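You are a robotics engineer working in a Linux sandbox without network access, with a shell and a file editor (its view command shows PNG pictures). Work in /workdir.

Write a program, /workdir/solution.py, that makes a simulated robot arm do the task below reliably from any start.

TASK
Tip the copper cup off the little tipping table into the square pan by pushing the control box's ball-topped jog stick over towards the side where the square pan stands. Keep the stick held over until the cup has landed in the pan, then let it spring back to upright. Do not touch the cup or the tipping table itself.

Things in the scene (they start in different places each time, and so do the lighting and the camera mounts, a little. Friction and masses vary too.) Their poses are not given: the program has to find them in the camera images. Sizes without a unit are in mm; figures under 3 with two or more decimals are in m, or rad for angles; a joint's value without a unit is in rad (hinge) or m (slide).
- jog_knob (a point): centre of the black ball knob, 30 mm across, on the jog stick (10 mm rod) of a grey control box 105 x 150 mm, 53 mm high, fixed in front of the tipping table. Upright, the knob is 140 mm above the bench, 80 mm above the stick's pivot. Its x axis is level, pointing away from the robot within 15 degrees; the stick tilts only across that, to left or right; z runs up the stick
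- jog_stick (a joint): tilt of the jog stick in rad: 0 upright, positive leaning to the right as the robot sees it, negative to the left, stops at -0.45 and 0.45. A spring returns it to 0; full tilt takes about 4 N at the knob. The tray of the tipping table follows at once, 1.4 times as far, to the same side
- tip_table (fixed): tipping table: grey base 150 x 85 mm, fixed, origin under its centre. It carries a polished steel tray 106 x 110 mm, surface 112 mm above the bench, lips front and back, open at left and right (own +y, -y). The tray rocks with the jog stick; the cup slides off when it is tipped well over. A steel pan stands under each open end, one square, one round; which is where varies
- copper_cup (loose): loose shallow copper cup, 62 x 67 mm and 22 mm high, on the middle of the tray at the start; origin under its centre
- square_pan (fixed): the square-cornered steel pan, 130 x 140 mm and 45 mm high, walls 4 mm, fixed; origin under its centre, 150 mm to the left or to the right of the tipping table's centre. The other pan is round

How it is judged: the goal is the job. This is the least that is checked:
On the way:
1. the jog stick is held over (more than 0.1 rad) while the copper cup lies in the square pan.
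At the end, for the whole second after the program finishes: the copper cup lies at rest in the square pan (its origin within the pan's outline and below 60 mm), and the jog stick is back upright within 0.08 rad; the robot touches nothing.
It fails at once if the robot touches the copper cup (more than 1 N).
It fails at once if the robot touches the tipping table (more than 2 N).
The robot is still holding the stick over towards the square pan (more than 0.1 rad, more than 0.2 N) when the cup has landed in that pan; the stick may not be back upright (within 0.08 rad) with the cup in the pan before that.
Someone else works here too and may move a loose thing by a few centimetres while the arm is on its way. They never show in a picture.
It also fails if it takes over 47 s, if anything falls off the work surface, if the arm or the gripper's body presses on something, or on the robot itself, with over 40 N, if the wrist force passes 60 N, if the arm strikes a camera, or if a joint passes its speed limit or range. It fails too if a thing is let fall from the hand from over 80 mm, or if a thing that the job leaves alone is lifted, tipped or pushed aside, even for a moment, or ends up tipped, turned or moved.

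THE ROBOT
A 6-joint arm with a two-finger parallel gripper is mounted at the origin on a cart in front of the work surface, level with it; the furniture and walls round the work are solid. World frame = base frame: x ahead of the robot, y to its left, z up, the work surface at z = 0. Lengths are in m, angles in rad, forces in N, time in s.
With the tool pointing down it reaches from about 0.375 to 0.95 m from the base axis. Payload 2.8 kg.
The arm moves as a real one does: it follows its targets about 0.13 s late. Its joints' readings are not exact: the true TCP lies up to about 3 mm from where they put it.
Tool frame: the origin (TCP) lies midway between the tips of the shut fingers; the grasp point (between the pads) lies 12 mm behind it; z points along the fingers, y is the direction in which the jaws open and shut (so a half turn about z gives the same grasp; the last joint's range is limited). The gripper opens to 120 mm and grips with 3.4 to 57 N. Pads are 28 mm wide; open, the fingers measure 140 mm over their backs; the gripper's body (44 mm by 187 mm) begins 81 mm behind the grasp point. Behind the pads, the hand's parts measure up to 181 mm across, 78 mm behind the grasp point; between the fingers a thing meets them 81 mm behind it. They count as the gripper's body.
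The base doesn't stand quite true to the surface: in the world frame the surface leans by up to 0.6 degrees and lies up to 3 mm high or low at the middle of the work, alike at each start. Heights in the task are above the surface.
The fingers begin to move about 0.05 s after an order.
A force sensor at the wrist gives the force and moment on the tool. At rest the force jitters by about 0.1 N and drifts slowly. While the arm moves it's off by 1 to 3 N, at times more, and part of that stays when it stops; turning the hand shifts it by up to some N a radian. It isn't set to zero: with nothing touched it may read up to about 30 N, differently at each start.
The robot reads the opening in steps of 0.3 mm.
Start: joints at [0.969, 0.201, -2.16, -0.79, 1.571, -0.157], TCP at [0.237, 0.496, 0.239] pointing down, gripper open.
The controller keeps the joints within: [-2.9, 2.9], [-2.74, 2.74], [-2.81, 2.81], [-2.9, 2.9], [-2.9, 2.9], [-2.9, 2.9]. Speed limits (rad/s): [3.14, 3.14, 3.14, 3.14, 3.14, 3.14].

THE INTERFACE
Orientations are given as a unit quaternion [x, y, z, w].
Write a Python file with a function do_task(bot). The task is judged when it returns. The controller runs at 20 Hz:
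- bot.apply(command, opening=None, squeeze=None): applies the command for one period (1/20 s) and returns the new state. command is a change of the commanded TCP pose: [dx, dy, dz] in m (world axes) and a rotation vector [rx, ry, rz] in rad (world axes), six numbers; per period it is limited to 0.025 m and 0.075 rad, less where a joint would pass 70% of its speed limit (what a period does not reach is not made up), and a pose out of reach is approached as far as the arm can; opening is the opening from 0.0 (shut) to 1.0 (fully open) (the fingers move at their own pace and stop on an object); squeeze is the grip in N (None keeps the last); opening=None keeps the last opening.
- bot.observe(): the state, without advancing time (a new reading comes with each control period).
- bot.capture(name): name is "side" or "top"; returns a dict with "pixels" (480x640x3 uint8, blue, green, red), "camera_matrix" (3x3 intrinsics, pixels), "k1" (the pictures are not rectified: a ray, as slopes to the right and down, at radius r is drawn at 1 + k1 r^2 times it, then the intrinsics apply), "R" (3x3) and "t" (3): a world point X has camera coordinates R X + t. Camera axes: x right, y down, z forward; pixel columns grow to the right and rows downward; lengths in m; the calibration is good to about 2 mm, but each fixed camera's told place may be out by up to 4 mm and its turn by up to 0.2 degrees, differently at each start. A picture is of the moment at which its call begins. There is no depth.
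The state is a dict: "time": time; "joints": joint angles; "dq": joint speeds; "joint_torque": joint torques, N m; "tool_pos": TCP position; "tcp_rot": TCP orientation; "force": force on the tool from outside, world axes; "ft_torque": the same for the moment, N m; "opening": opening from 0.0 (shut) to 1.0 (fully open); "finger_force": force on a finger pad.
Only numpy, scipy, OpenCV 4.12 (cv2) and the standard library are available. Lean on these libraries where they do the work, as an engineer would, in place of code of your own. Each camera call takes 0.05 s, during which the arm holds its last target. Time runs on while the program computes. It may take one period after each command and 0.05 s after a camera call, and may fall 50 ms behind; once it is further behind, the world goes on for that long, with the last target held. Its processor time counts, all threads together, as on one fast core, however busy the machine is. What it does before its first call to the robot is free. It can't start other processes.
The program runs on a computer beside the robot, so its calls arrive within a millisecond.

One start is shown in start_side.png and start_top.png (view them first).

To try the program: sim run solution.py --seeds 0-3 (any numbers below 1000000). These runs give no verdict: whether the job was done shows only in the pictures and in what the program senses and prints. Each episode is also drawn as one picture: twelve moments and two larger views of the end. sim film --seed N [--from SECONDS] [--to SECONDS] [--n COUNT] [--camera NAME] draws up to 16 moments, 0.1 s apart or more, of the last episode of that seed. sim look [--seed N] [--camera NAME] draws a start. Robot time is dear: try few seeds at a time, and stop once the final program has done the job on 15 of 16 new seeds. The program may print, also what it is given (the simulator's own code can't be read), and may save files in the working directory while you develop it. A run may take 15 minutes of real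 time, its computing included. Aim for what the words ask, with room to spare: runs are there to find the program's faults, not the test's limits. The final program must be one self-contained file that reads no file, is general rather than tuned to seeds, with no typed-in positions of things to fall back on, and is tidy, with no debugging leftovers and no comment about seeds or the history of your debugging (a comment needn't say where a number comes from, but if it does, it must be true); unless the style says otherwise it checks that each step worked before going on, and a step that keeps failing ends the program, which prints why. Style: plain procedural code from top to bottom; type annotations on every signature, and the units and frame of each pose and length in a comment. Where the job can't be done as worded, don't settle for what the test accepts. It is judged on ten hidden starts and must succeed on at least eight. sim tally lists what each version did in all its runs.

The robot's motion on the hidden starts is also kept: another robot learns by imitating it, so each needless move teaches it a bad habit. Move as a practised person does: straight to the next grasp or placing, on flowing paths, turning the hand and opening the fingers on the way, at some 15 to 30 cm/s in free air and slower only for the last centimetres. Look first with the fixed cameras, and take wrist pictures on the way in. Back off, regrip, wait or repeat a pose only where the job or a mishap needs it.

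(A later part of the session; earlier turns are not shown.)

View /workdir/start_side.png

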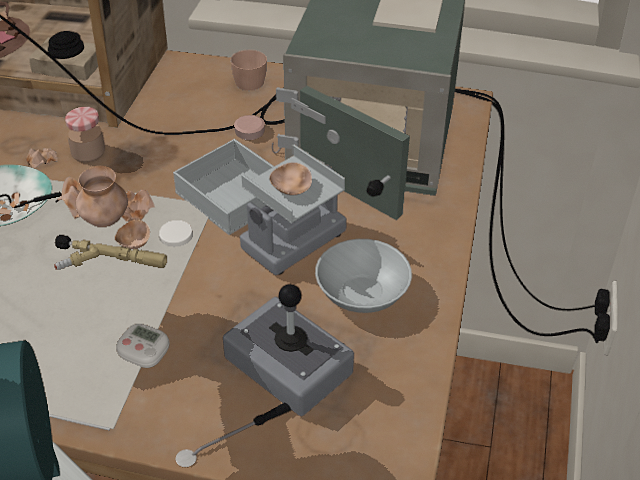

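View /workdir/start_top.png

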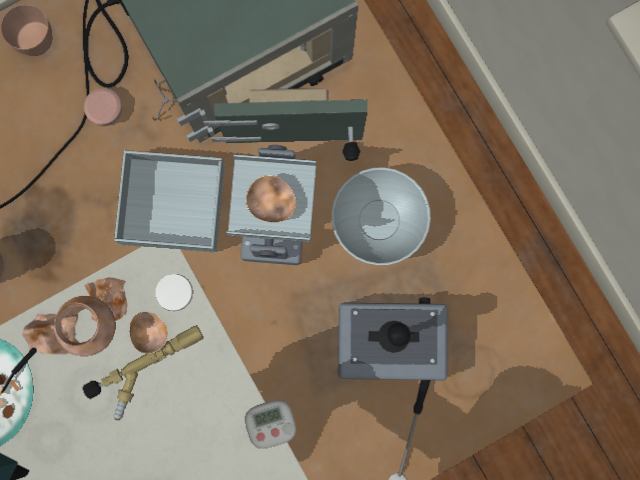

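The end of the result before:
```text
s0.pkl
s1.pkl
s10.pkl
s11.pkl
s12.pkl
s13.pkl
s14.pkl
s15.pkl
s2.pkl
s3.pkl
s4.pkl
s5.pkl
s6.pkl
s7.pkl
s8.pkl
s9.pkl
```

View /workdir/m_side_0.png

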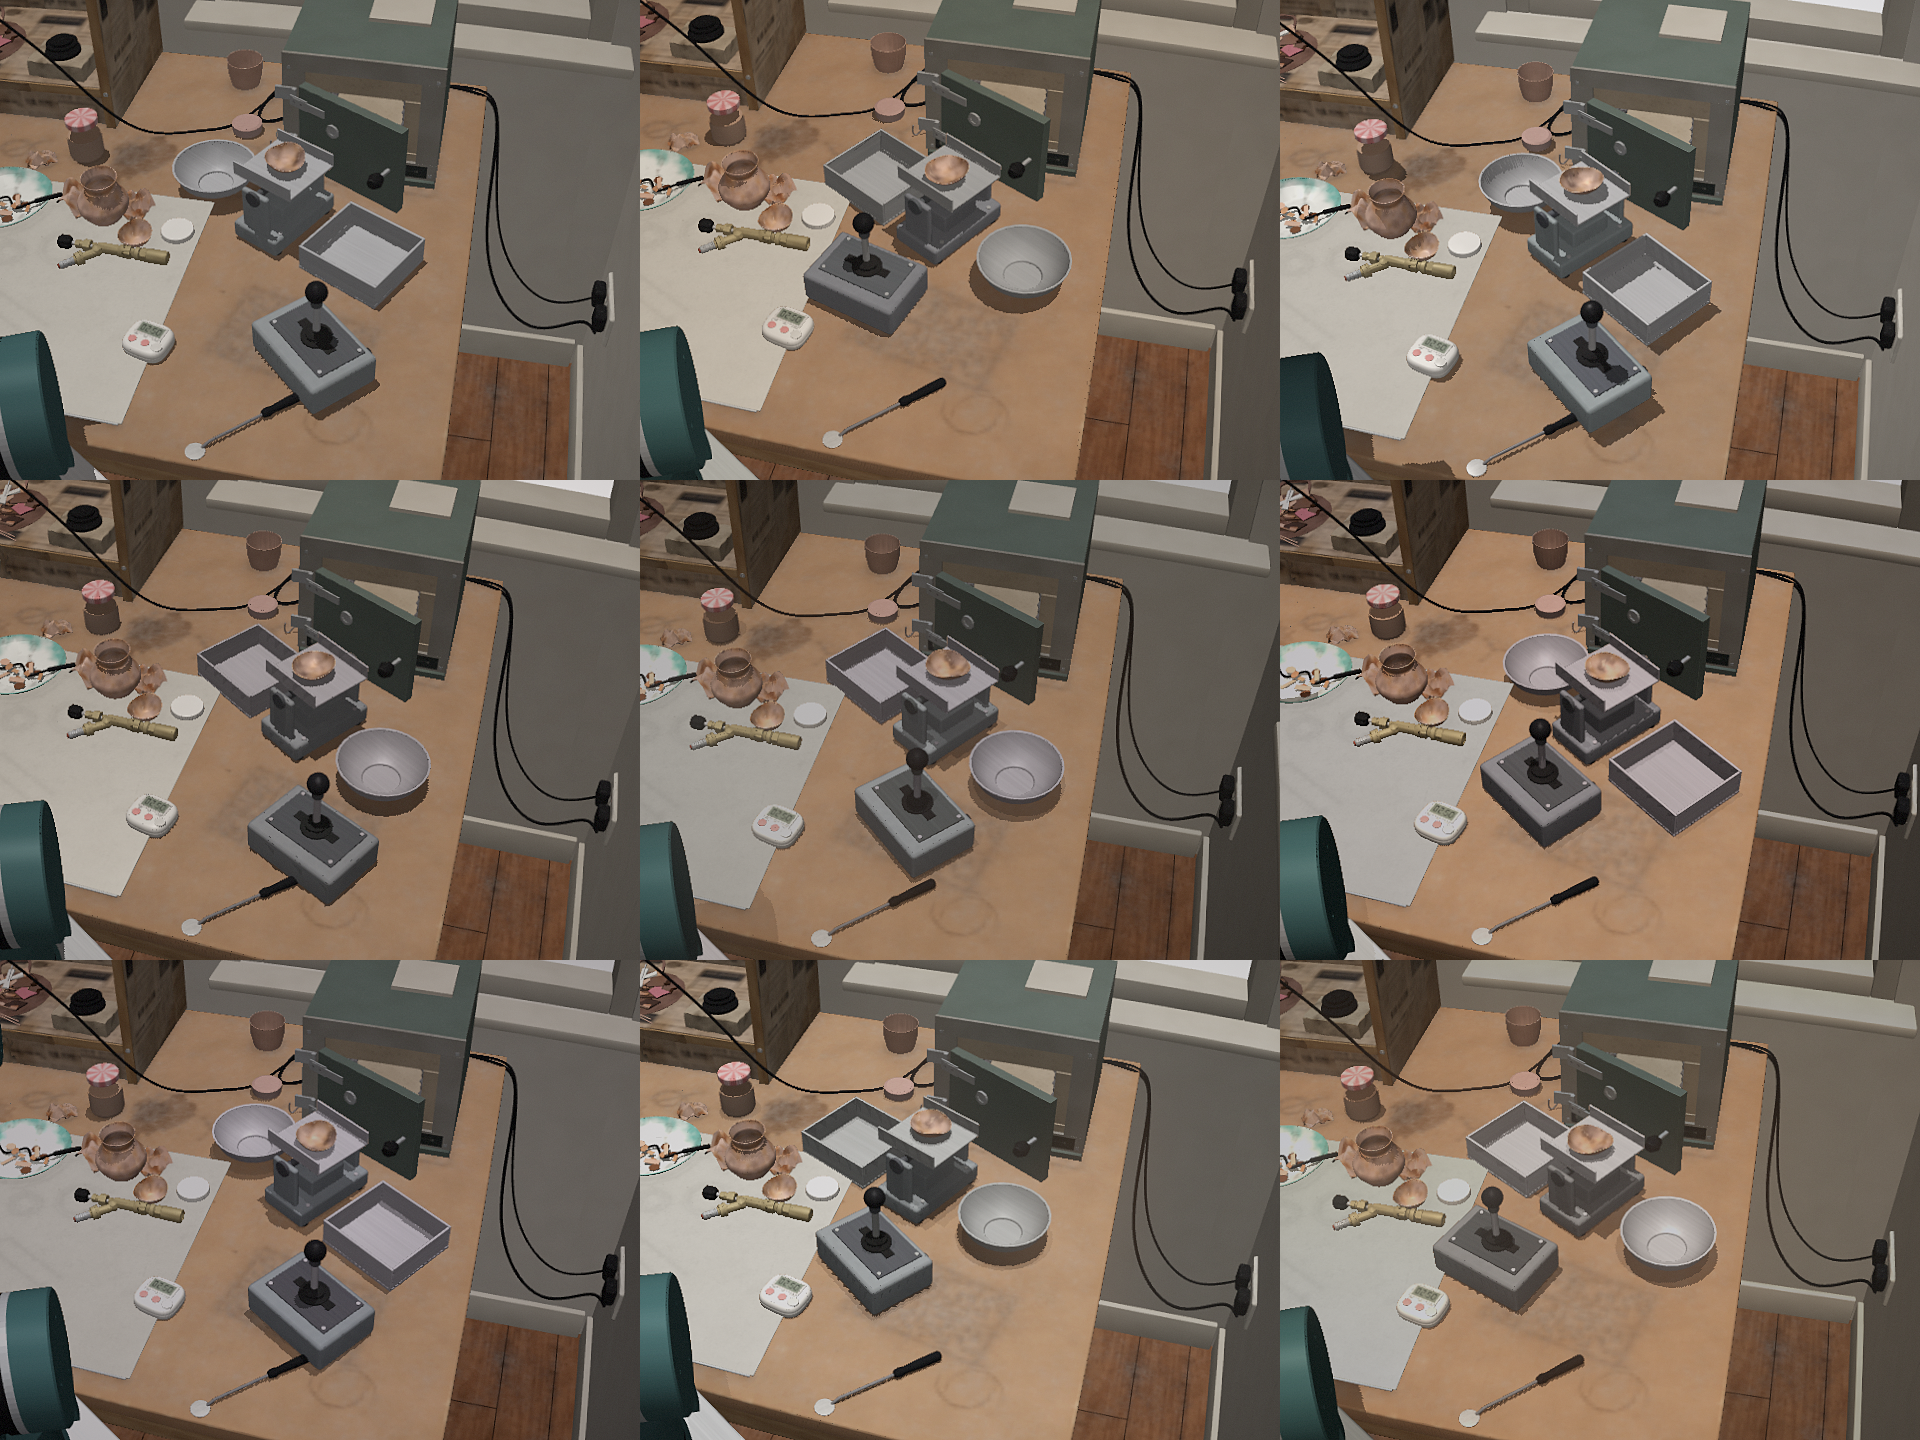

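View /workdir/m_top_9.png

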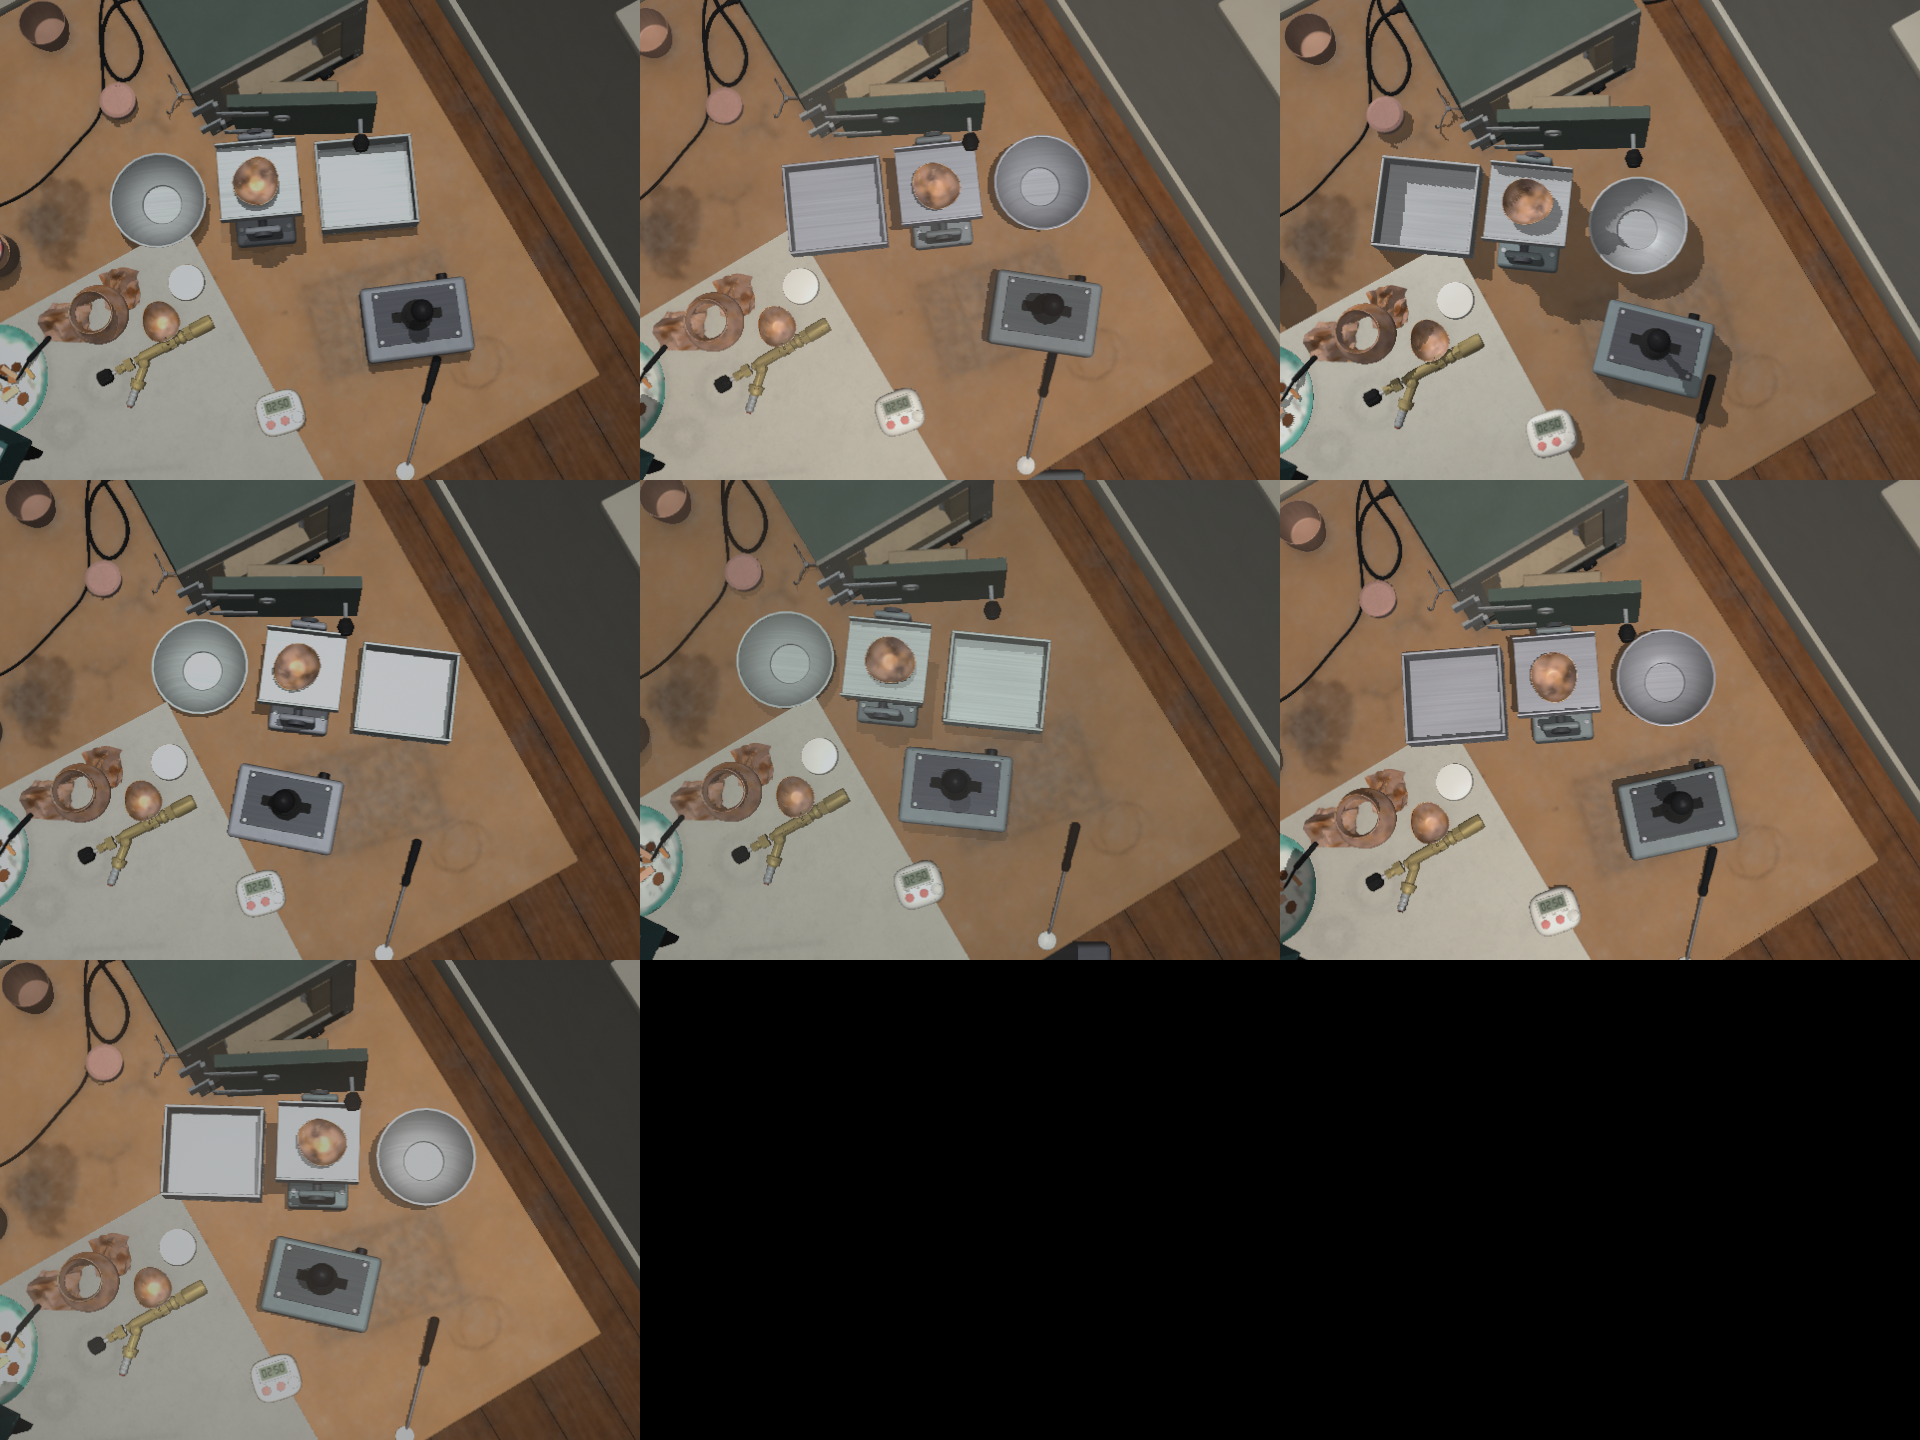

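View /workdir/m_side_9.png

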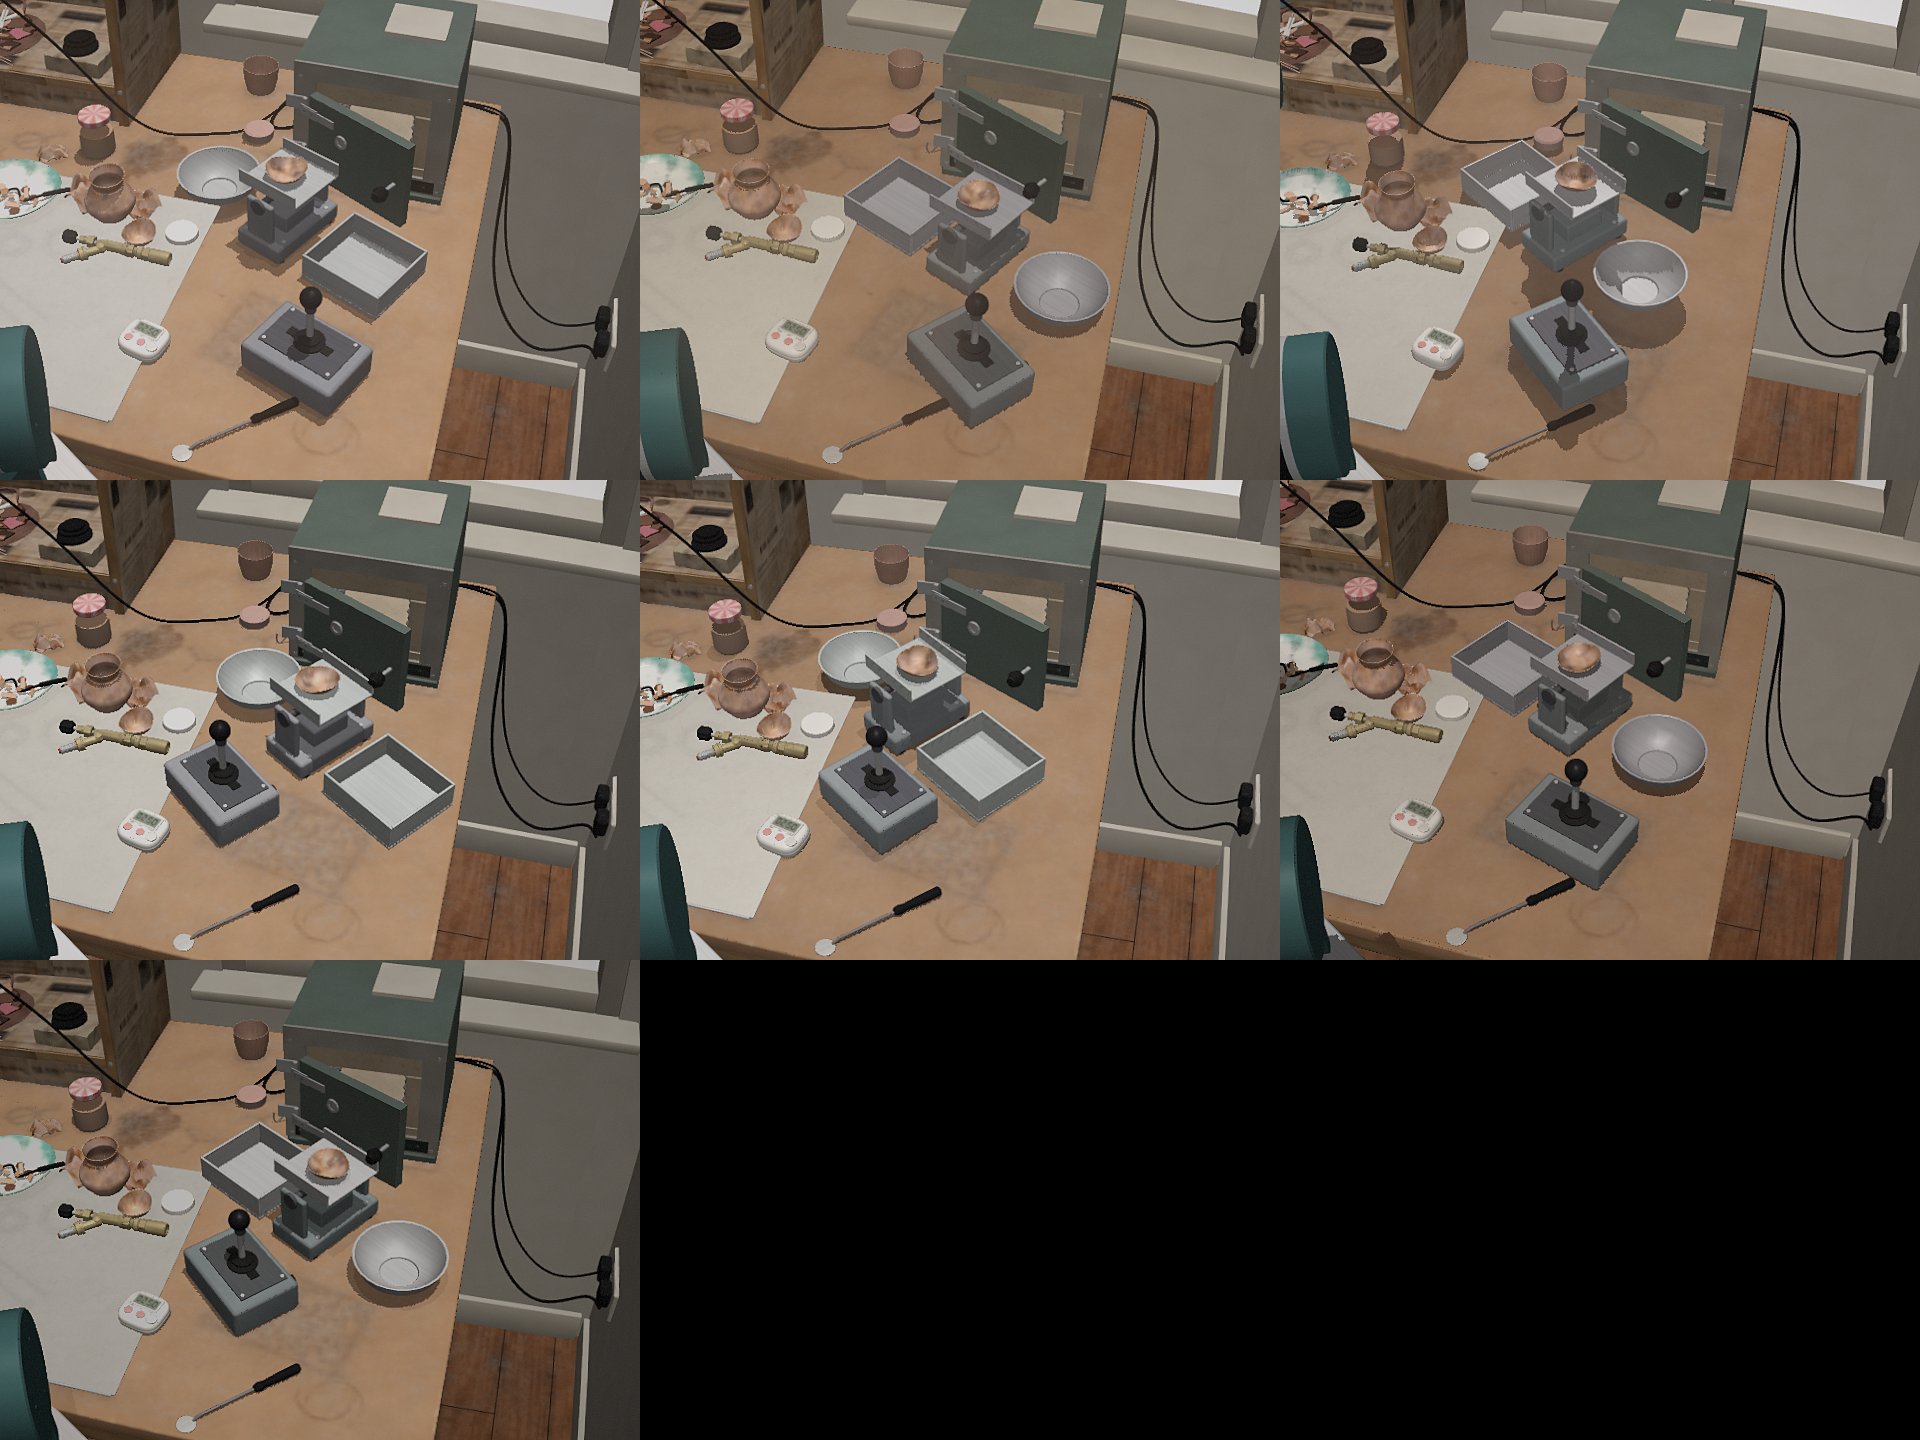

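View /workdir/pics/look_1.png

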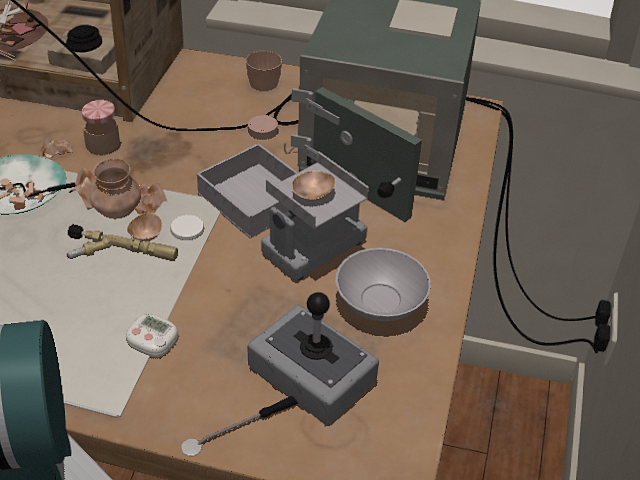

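```bash
cd /workdir; cat > v.py <<'E'
import pickle,cv2,numpy as np
def load(i): return pickle.load(open(f"data/s{i}.pkl","rb"))
def project(c,P):
    q=P@np.array(c["R"]).T+c["t"]; s=q[...,:2]/q[...,2:]
    s=s*(1+c["k1"]*(s**2).sum(-1,keepdims=True)); K=c["camera_matrix"]
    return s*[K[0,0],K[1,1]]+K[:2,2]
def plan(c,z,x0,x1,y0,y1,r):
    X,Y=np.meshgrid(np.arange(x1,x0,-r),np.arange(y1,y0,-r),indexing="ij")
    m=project(c,np.stack([X,Y,X*0+z],-1)).astype("f4")
    return cv2.remap(c["pixels"],m,None,cv2.INTER_CUBIC)
if __name__=="__main__":
    ims=[plan(load(i)["top"],.053,.35,.8,-.15,.45,.001) for i in (0,1,6,10,11,14)]
    cv2.imwrite("a.png",np.vstack([np.hstack(ims[:3]),np.hstack(ims[3:])]))
    ims=[cv2.convertScaleAbs(np.clip((i[...,2].astype("f4")-i[...,0])/(i[...,2].astype("f4")+i[...,0]+1)+.1,0,1),alpha=500) for i in ims]
    cv2.imwrite("b.png",np.vstack([np.hstack(ims[:3]),np.hstack(ims[3:])]))
E
python3 v.py
```

View /workdir/a.png

View /workdir/b.png

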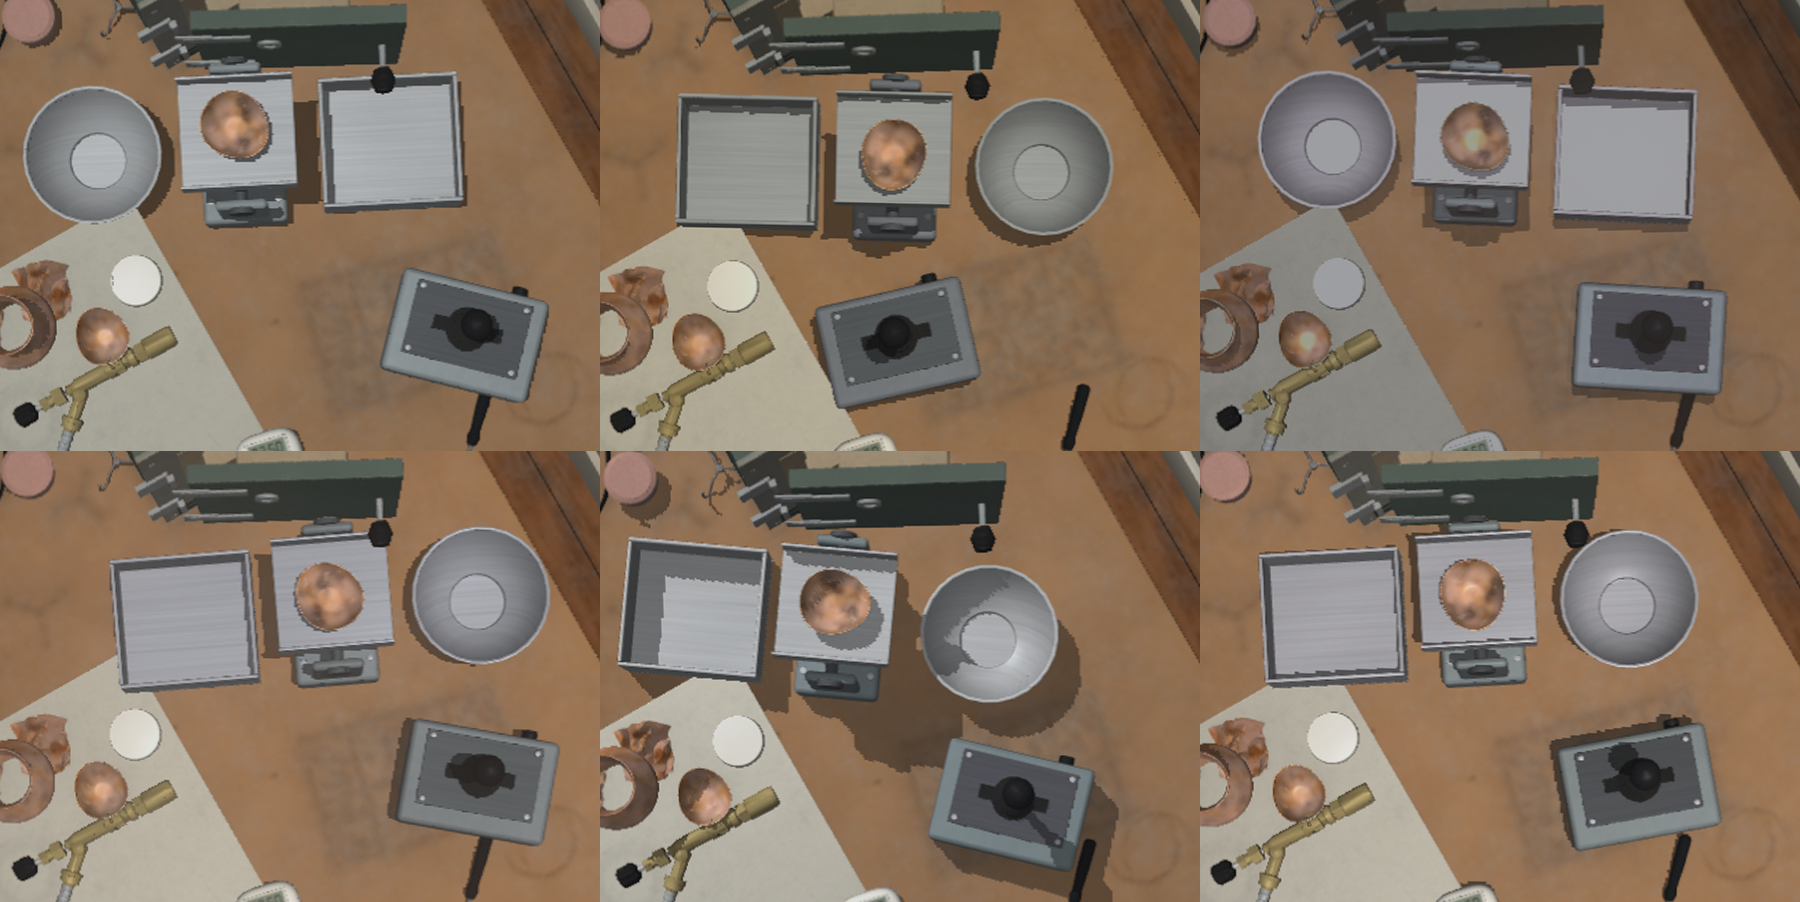

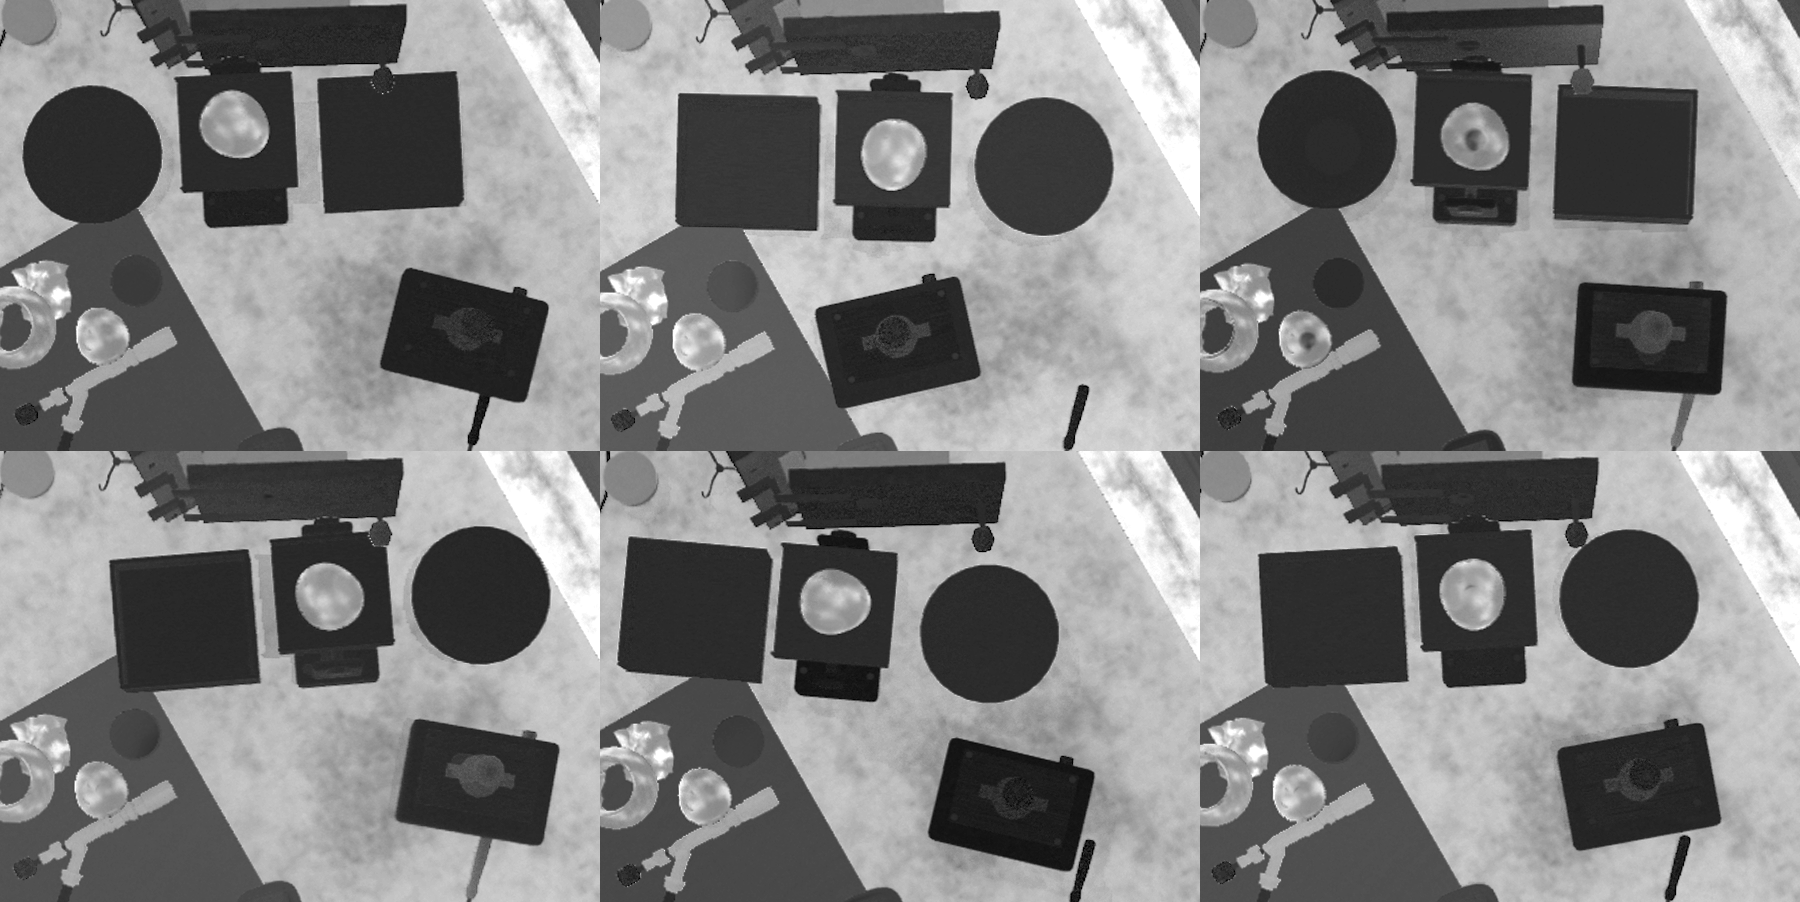

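```bash
cd /workdir; cat > vision.py <<'E'
"""Tip the copper cup into the square pan by pushing the jog stick over.

Lengths are in m, angles in rad, forces in N and times in s. Positions and
directions are in the world frame (x ahead, y left, z up) unless a comment says
otherwise; a yaw is a turn about world z.
"""
from typing import Any, Optional

import cv2
import numpy as np
from scipy.interpolate import BPoly
from scipy.spatial.transform import Rotation

# The things. Sizes are (x, y) in m in the thing's own frame, heights in m above the bench.
BOX_SIZE = (0.105, 0.150)
BOX_EDGE_HEIGHT = 0.045   # the outline seen from above lies below the rounded top edge
TRAY_SIZE = (0.106, 0.110)
TRAY_HEIGHT = 0.112
PAN_SIZE = (0.130, 0.140)
PAN_HEIGHT = 0.045
PAN_OFFSET = 0.150        # m from the table's centre, along the table's y axis
CUP_RADIUS = 0.032        # m
CUP_HEIGHT = 0.022        # m
KNOB_RADIUS = 0.015       # m
KNOB_HEIGHT = 0.140
STICK_LENGTH = 0.080      # m, pivot to knob centre
STICK_STOP = 0.45         # rad

# Vision.
COARSE_CELL = 0.004       # m per cell of a plan view, for searching
FINE_CELL = 0.001         # m per cell of a plan view, for measuring
EDGE_BAND = 0.008         # m, width of the strips compared on either side of an outline
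MIN_OUTLINE_SCORE = 0.45  # 1 is a grey outline with bench colour all round it


class TaskError(Exception):
    """A step did not work; the message says why."""


def project(shot: dict, points: np.ndarray) -> np.ndarray:
    """Pixels (column, row) at which world points (..., 3; m) are drawn."""
    local = points @ np.asarray(shot["R"]).T + shot["t"]  # m, camera frame
    slopes = local[..., :2] / local[..., 2:]
    slopes = slopes * (1 + shot["k1"] * (slopes ** 2).sum(axis=-1, keepdims=True))
    matrix = np.asarray(shot["camera_matrix"])
    return slopes @ matrix[:2, :2].T + matrix[:2, 2]


def plan_view(shot: dict, centre: np.ndarray, reach: float, cell: float) -> tuple[np.ndarray, np.ndarray]:
    """Resample a picture on the level square within reach (m) of centre (m, world).

    Returns the colours and each cell's world point (m); rows run along x, columns along y.
    """
    points = centre + cell_offsets(reach, cell)
    pixels = project(shot, points).astype(np.float32)
    return cv2.remap(shot["pixels"], pixels, None, cv2.INTER_LINEAR).astype(np.float32), points


def cell_offsets(reach: float, cell: float) -> np.ndarray:
    """Level square grid of offsets (m, world axes), cell (m) apart, out to reach (m)."""
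    count = round(reach / cell)
    x, y = np.mgrid[-count:count + 1, -count:count + 1] * cell
    return np.dstack([x, y, np.zeros_like(x)])


def greyness(colours: np.ndarray) -> np.ndarray:
    """1 for steel, grey and black, 0 for the reddish bench and copper, in light or shadow."""
    blue, red = colours[..., 0], colours[..., 2]
    warmth = (red - blue) / (red + blue + 1)
    return np.clip((0.18 - warmth) / 0.12, 0, 1)


def beyond_outline(offsets: np.ndarray, size: tuple[float, float], yaw: float) -> np.ndarray:
    """How far (m) offsets (m, world axes) lie outside a centred rectangle; negative inside."""
    local = offsets @ Rotation.from_euler("z", yaw).as_matrix()  # m, rectangle's frame
    return np.maximum(np.abs(local[..., 0]) - size[0] / 2, np.abs(local[..., 1]) - size[1] / 2)


def edge_kernel(beyond: np.ndarray, band: float) -> np.ndarray:
    """Weights for the mean just inside an outline less the mean just outside it."""
    wave = -np.sin(np.pi * np.clip(beyond / band, -1, 1))
    inner, outer = np.maximum(wave, 0), np.maximum(-wave, 0)
    return (inner / inner.sum() - outer / outer.sum()).astype(np.float32)


def match_outline(shot: dict, size: tuple[float, float], near: np.ndarray, spread: float,
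                  yaws: np.ndarray, cell: float) -> tuple[float, np.ndarray, float]:
    """Best level grey rectangle of a size (m) within spread (m) of near (m, world).

    Returns its score, its centre (m, world) and its yaw (rad).
    """
    band = min(EDGE_BAND, 4 * cell)
    reach = np.hypot(*size) / 2 + band  # m
    colours, points = plan_view(shot, near, spread + reach, cell)
    grey, offsets = greyness(colours), cell_offsets(reach, cell)
    half = len(offsets) // 2
    matches = []
    for yaw in yaws:
        kernel = edge_kernel(beyond_outline(offsets, size, yaw), band)
        _, score, _, (column, row) = cv2.minMaxLoc(cv2.matchTemplate(grey, kernel, cv2.TM_CCORR))
        matches.append((score, points[row + half, column + half], float(yaw)))
    return max(matches, key=lambda match: match[0])
E
cat > t.py <<'E'
from vision import *
from v import load
import time
np.set_printoptions(precision=4,suppress=True)
for i in range(16):
    d=load(i);t=time.process_time();o=[]
    for size,h in((BOX_SIZE,BOX_EDGE_HEIGHT),(PAN_SIZE,PAN_HEIGHT),(TRAY_SIZE,TRAY_HEIGHT)):
        s0,c,y=match_outline(d["top"],size,np.array([.58,.12,h]),.35,np.radians(np.arange(-20,21,4)),COARSE_CELL)
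        s,c,y=match_outline(d["top"],size,c,.008,y+np.radians(np.arange(-3,4,1)),FINE_CELL)
        o.append(f"{s0:.2f} {s:.2f} {c[0]:.3f} {c[1]:.3f} {np.degrees(y):3.0f}")
    print(i,*o,round(time.process_time()-t,2),sep=" | ")
E
OMP_NUM_THREADS=1 python3 t.py
```

```text
0 | 0.84 0.83 0.465 -0.015 -14 | 0.80 0.70 0.657 0.059   3 | 0.63 0.60 0.660 0.209   3 | 0.06
1 | 0.80 0.87 0.458 0.153  13 | 0.77 0.62 0.642 0.304  -1 | 0.64 0.63 0.643 0.155  -1 | 0.06
2 | 0.88 0.86 0.459 -0.007 -12 | 0.81 0.72 0.635 0.039  -6 | 0.63 0.59 0.656 0.188  -6 | 0.06
3 | 0.88 0.87 0.452 -0.027   2 | 0.75 0.52 0.649 0.298  -5 | 0.68 0.61 0.642 0.148  -4 | 0.06
4 | 0.96 0.93 0.464 0.044 -12 | 0.79 0.57 0.655 0.293  -4 | 0.63 0.63 0.647 0.145  -4 | 0.06
5 | 0.85 0.92 0.465 0.114  -6 | 0.83 0.73 0.618 -0.003  -6 | 0.65 0.63 0.639 0.145  -6 | 0.06
6 | 0.88 0.87 0.462 0.000  -3 | 0.75 0.70 0.644 0.025  -2 | 0.60 0.45 0.463 0.021  -4 | 0.06
7 | 0.92 0.91 0.464 0.135  -8 | 0.65 0.51 0.631 0.355   5 | 0.63 0.61 0.647 0.206   5 | 0.06
8 | 0.80 0.79 0.456 0.156   8 | 0.70 0.60 0.656 0.295  -2 | 0.63 0.61 0.657 0.145  -2 | 0.06
9 | 0.91 0.88 0.473 -0.009   8 | 0.73 0.72 0.663 0.061   6 | 0.62 0.61 0.660 0.211   6 | 0.06
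10 | 0.87 0.87 0.469 -0.028 -10 | 0.72 0.62 0.634 0.267   5 | 0.60 0.49 0.466 -0.038 -10 | 0.06
11 | 0.87 0.88 0.447 0.039 -13 | 0.66 0.51 0.646 0.360  -5 | 0.61 0.60 0.637 0.210  -5 | 0.06
12 | 0.81 0.84 0.456 0.150  -9 | 0.80 0.71 0.628 -0.019  -6 | 0.59 0.51 0.453 0.131  -9 | 0.06
13 | 0.87 0.88 0.469 0.125  -7 | 0.83 0.71 0.621 0.065  -7 | 0.61 0.59 0.644 0.213  -7 | 0.06
14 | 0.87 0.87 0.465 0.011  10 | 0.66 0.54 0.638 0.319   3 | 0.64 0.61 0.652 0.171   3 | 0.06
15 | 0.90 0.93 0.463 0.118 -13 | 0.72 0.54 0.651 0.269  -2 | 0.63 0.56 0.651 0.120  -2 | 0.06
```

```bash
cd /workdir; python3 - <<'E'
s=open("vision.py").read()
s=s[:s.index("def match_outline")]
s+='''def best_match(image: np.ndarray, kernel: np.ndarray) -> tuple[float, tuple[int, int]]:
    """Highest response to a square kernel, and the (row, column) of its centre there."""
    _, score, _, (column, row) = cv2.minMaxLoc(cv2.matchTemplate(image, kernel, cv2.TM_CCORR))
    return score, (row + len(kernel) // 2, column + len(kernel) // 2)


def match_outline(shot: dict, size: tuple[float, float], near: np.ndarray, spread: float, yaws: np.ndarray,
                  cell: float, with_cup: bool = False) -> tuple[float, np.ndarray, float]:
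    """Best level grey rectangle of a size (m) within spread (m) of near (m, world).

    With with_cup it must have copper at its middle. Returns its score, centre (m, world) and yaw (rad).
    """
    band = min(EDGE_BAND, 4 * cell)  # m
    reach = np.hypot(*size) / 2 + band  # m
    colours, points = plan_view(shot, near, spread + reach, cell)
    grey, offsets = greyness(colours), cell_offsets(reach, cell)
    cup_kernel = edge_kernel(CUP_RADIUS - np.linalg.norm(offsets, axis=-1), CUP_RADIUS * 2 / 3)
    matches = []
    for yaw in yaws:
        kernel = edge_kernel(beyond_outline(offsets, size, yaw), band)
        score, place = best_match(grey, (kernel + cup_kernel) / 2 if with_cup else kernel)
        matches.append((score, points[place], float(yaw)))
    return max(matches, key=lambda match: match[0])


def find_rectangle(top: dict, name: str, size: tuple[float, float], height: float,
                   with_cup: bool = False) -> tuple[np.ndarray, float]:
    """Centre (m, world) and yaw (rad) of a rectangle of a size (m) at a height (m), anywhere in view."""
    rotation = np.asarray(top["R"])
    camera, axis = -rotation.T @ top["t"], rotation[2]  # m, world; unit vector, world
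    middle = camera + axis * (height - camera[2]) / axis[2]  # m, world
    _, centre, yaw = match_outline(top, size, middle, VIEW_REACH, COARSE_YAWS, COARSE_CELL, with_cup)
    score, centre, yaw = match_outline(top, size, centre, 3 * COARSE_CELL, yaw + FINE_YAWS, FINE_CELL)
    if score < MIN_OUTLINE_SCORE:
        raise TaskError(f"the {name} is not to be seen (outline score {score:.2f})")
    return centre, yaw


def find_square_pan(top: dict, tray: np.ndarray, yaw: float) -> tuple[int, np.ndarray]:
    """Side (+1 left, -1 right) and rim centre (m, world) of the square pan.

    tray is the tray's centre (m, world) and yaw its yaw (rad).
    """
    scores, centres = {}, {}
    for side in (1, -1):
        near = tray + side * PAN_OFFSET * leftward(yaw) + [0, 0, PAN_HEIGHT - TRAY_HEIGHT]  # m, world
        scores[side], centres[side], _ = match_outline(
            top, PAN_SIZE, near, 3 * COARSE_CELL, yaw + FINE_YAWS, COARSE_CELL / 2)
    side = max(scores, key=scores.get)
    print("pan",scores) #DBG
    if scores[side] < MIN_OUTLINE_SCORE or scores[side] - scores[-side] < MIN_PAN_LEAD:
        raise TaskError(f"cannot tell which pan is square (left {scores[1]:.2f}, right {scores[-1]:.2f})")
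    return side, centres[side]


def find_knob(side_shot: dict, box: np.ndarray) -> np.ndarray:
    """Centre (m, world) of the upright knob, as the side camera sees it over the box's centre (m, world)."""
    expected = np.array([box[0], box[1], KNOB_HEIGHT])  # m, world
    rotation = np.asarray(side_shot["R"])
    ray = expected + rotation.T @ side_shot["t"]
    ray /= np.linalg.norm(ray)

    # On a plane square to the line of sight, the ball is a dark disc of its true size.
    facing, _ = Rotation.align_vectors([ray], [[0, 0, 1]])
    cell, band = FINE_CELL / 2, KNOB_RADIUS / 3  # m
    points = expected + cell_offsets(KNOB_SEARCH + KNOB_RADIUS + band, cell) @ facing.as_matrix().T
    darkness = -np.log(sample(side_shot, points).mean(axis=-1) + 10)
    radii = np.linalg.norm(cell_offsets(KNOB_RADIUS + band, cell), axis=-1)  # m
    contrast, place = best_match(darkness, edge_kernel(radii - KNOB_RADIUS, band))
    print("knob",round(contrast,2),(points[place]-expected)*1000) #DBG
    if contrast < MIN_KNOB_CONTRAST:
        raise TaskError(f"no ball knob is to be seen over the control box (contrast {contrast:.2f})")
    return points[place] + ray * (KNOB_HEIGHT - points[place][2]) / ray[2]
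'''
s=s.replace('''MIN_OUTLINE_SCORE = 0.45  # 1 is a grey outline with bench colour all round it
''','''VIEW_REACH = 0.35         # m, half the side of the square searched under the top camera
KNOB_SEARCH = 0.020       # m, how far the two cameras may disagree about the knob
COARSE_YAWS = np.radians(np.arange(-24, 25, 4))
FINE_YAWS = np.radians(np.arange(-4, 5))
MIN_OUTLINE_SCORE = 0.35  # 1 is a grey outline with bench colour all round it
MIN_PAN_LEAD = 0.15       # score by which the square pan must beat the round one
MIN_KNOB_CONTRAST = 0.15  # log brightness ratio, surroundings to knob
''')
s=s.replace('''    pixels = project(shot, points).astype(np.float32)
    return cv2.remap(shot["pixels"], pixels, None, cv2.INTER_LINEAR).astype(np.float32), points
''','''    return sample(shot, points), points
''')
s=s.replace('''def plan_view''','''def sample(shot: dict, points: np.ndarray) -> np.ndarray:
    """Colours (blue, green, red) seen at a grid of world points (rows, columns, 3; m)."""
    pixels = project(shot, points).astype(np.float32)
    colours = cv2.remap(shot["pixels"], pixels, None, cv2.INTER_LINEAR, borderMode=cv2.BORDER_REPLICATE)
    return colours.astype(np.float32)


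def plan_view''')
s=s.replace('''def project''','''def leftward(yaw: float) -> np.ndarray:
    """The y axis (unit vector, world) of a level frame with this yaw (rad)."""
    return np.array([-np.sin(yaw), np.cos(yaw), 0.0])


def project''')
open("vision.py","w").write(s)
E
cat > t.py <<'E'
from vision import *
from v import load
import time
np.set_printoptions(precision=4,suppress=True)
ims=[]
for i in range(16):
    d=load(i);t=time.process_time()
    b,by=find_rectangle(d["top"],"box",BOX_SIZE,BOX_EDGE_HEIGHT)
    tr,ty=find_rectangle(d["top"],"tray",TRAY_SIZE,TRAY_HEIGHT,True)
    s,p=find_square_pan(d["top"],tr,ty)
    k=find_knob(d["side"],b)
    # runner-up margins
    ru=[]
    for size,h,c,cup in((BOX_SIZE,.045,b,0),(TRAY_SIZE,.112,tr,1)):
        col,pts=plan_view(d["top"],np.array([.58,.12,h]),.45,.004);g=greyness(col);off=cell_offsets(.1,.004)
        ck=edge_kernel(CUP_RADIUS - np.linalg.norm(off, axis=-1), CUP_RADIUS * 2 / 3)
        m=np.max([cv2.filter2D(g,-1,(edge_kernel(beyond_outline(off,size,y),.008)+cup*ck)/(1+cup)) for y in COARSE_YAWS],0)
        ru+=[m.max(),m[np.linalg.norm(pts-c,axis=-1)>.03].max()]
    print(i,b,tr,s,(k-b)[:2]*1000,np.round(ru,2))
    im=cv2.resize(d["side"]["pixels"],None,fx=4,fy=4,interpolation=cv2.INTER_CUBIC);u=((project(d["side"],k)+.5)*4).astype(int)
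    cv2.circle(im,tuple(u),48,(0,255,0),1);ims.append(im[u[1]-100:u[1]+100,u[0]-100:u[0]+100])
cv2.imwrite("a.png",np.vstack([np.hstack(ims[:8]),np.hstack(ims[8:])]))
E
OMP_NUM_THREADS=1 python3 t.py
```

View /workdir/a.png

```text
pan {1: 0.32441648840904236, -1: 0.8258071541786194}
knob 1.28 [ 0.0617 -1.2839 -0.7731]
0 [ 0.4653 -0.0148  0.045 ] [0.6601 0.209  0.112 ] -1 [-0.4895 -1.7759] [0.84 0.49 0.74 0.42]
pan {1: 0.795017421245575, -1: 0.3594139814376831}
knob 1.22 [ 9.8679 -7.4523  0.5809]
1 [0.458  0.1531 0.045 ] [0.6424 0.1553 0.112 ] 1 [10.2549 -6.9852] [0.8  0.5  0.8  0.36]
pan {1: 0.353331595659256, -1: 0.8610745668411255}
knob 1.26 [4.0697 1.726  3.8025]
2 [ 0.4586 -0.0074  0.045 ] [0.6556 0.1882 0.112 ] -1 [6.6011 4.1343] [0.88 0.49 0.72 0.43]
pan {1: 0.7577362656593323, -1: 0.3693152666091919}
knob 1.29 [4.6824 0.0612 3.2514]
3 [ 0.4518 -0.027   0.045 ] [0.6417 0.1484 0.112 ] 1 [6.9139 2.0685] [0.88 0.57 0.79 0.42]
pan {1: 0.8188139200210571, -1: 0.3617062568664551}
knob 0.75 [ 7.8337 -4.706   2.1765]
4 [0.4643 0.0441 0.045 ] [0.6469 0.1454 0.112 ] 1 [ 9.3251 -3.23  ] [0.96 0.55 0.69 0.43]
pan {1: 0.31720679998397827, -1: 0.8915451169013977}
knob 1.36 [ 5.5853 -0.5629  3.3148]
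5 [0.4654 0.1145 0.045 ] [0.6397 0.1455 0.112 ] -1 [7.8149 2.0401] [0.85 0.48 0.81 0.43]
pan {1: 0.3531540036201477, -1: 0.7973464727401733}
knob 1.39 [6.2593 0.7351 4.7729]
6 [0.462  0.0007 0.045 ] [0.6603 0.174  0.112 ] -1 [9.5369 3.8165] [0.88 0.5  0.69 0.42]
pan {1: 0.6891295909881592, -1: 0.3532392084598541}
knob 1.27 [1.9124 0.3372 1.652 ]
7 [0.4648 0.1356 0.045 ] [0.6478 0.2051 0.112 ] 1 [3.0943 1.7272] [0.92 0.58 0.71 0.44]
pan {1: 0.7707998752593994, -1: 0.33375227451324463}
knob 0.75 [ 7.0225 -4.0077  1.3683]
8 [0.4562 0.1555 0.045 ] [0.6562 0.1452 0.112 ] 1 [ 7.921  -2.9006] [0.8  0.56 0.77 0.44]
pan {1: 0.30152660608291626, -1: 0.8008506298065186}
knob 0.8 [-2.8243  2.6909 -0.1798]
9 [ 0.4724 -0.0097  0.045 ] [0.6604 0.2111 0.112 ] -1 [-2.9489  2.5722] [0.91 0.48 0.78 0.43]
pan {1: 0.7385085225105286, -1: 0.3729203939437866}
knob 0.59 [3.8562 0.0938 2.7606]
10 [ 0.4691 -0.0272  0.045 ] [0.6503 0.1185 0.112 ] 1 [5.792  1.7541] [0.87 0.47 0.75 0.41]
pan {1: 0.6649412512779236, -1: 0.3667738437652588}
knob 0.54 [11.8394 -0.8599  7.4892]
11 [0.4464 0.0388 0.045 ] [0.6369 0.2095 0.112 ] 1 [16.9573  4.3778] [0.87 0.62 0.78 0.43]
pan {1: 0.3384719491004944, -1: 0.8579707741737366}
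knob 1.53 [ 1.5762 -0.7797  0.3973]
12 [0.4559 0.1503 0.045 ] [0.6465 0.1291 0.112 ] -1 [ 1.8386 -0.4516] [0.81 0.5  0.69 0.42]
pan {1: 0.35245829820632935, -1: 0.8642699718475342}
knob 1.07 [ 2.5319 -1.2668  0.6962]
13 [0.4692 0.1251 0.045 ] [0.6433 0.2129 0.112 ] -1 [ 3.0081 -0.6977] [0.87 0.5  0.76 0.42]
pan {1: 0.7128645777702332, -1: 0.3832454979419708}
knob 1.29 [ 5.2224 -4.8032  0.3954]
14 [0.4652 0.0113 0.045 ] [0.6517 0.1707 0.112 ] 1 [ 5.4877 -4.5472] [0.87 0.57 0.79 0.43]
pan {1: 0.7373897433280945, -1: 0.3691427707672119}
knob 1.45 [ 4.4677 -4.143  -0.3538]
15 [0.4629 0.1181 0.045 ] [0.6503 0.1198 0.112 ] 1 [ 4.2345 -4.4247] [0.9  0.58 0.75 0.43]
```

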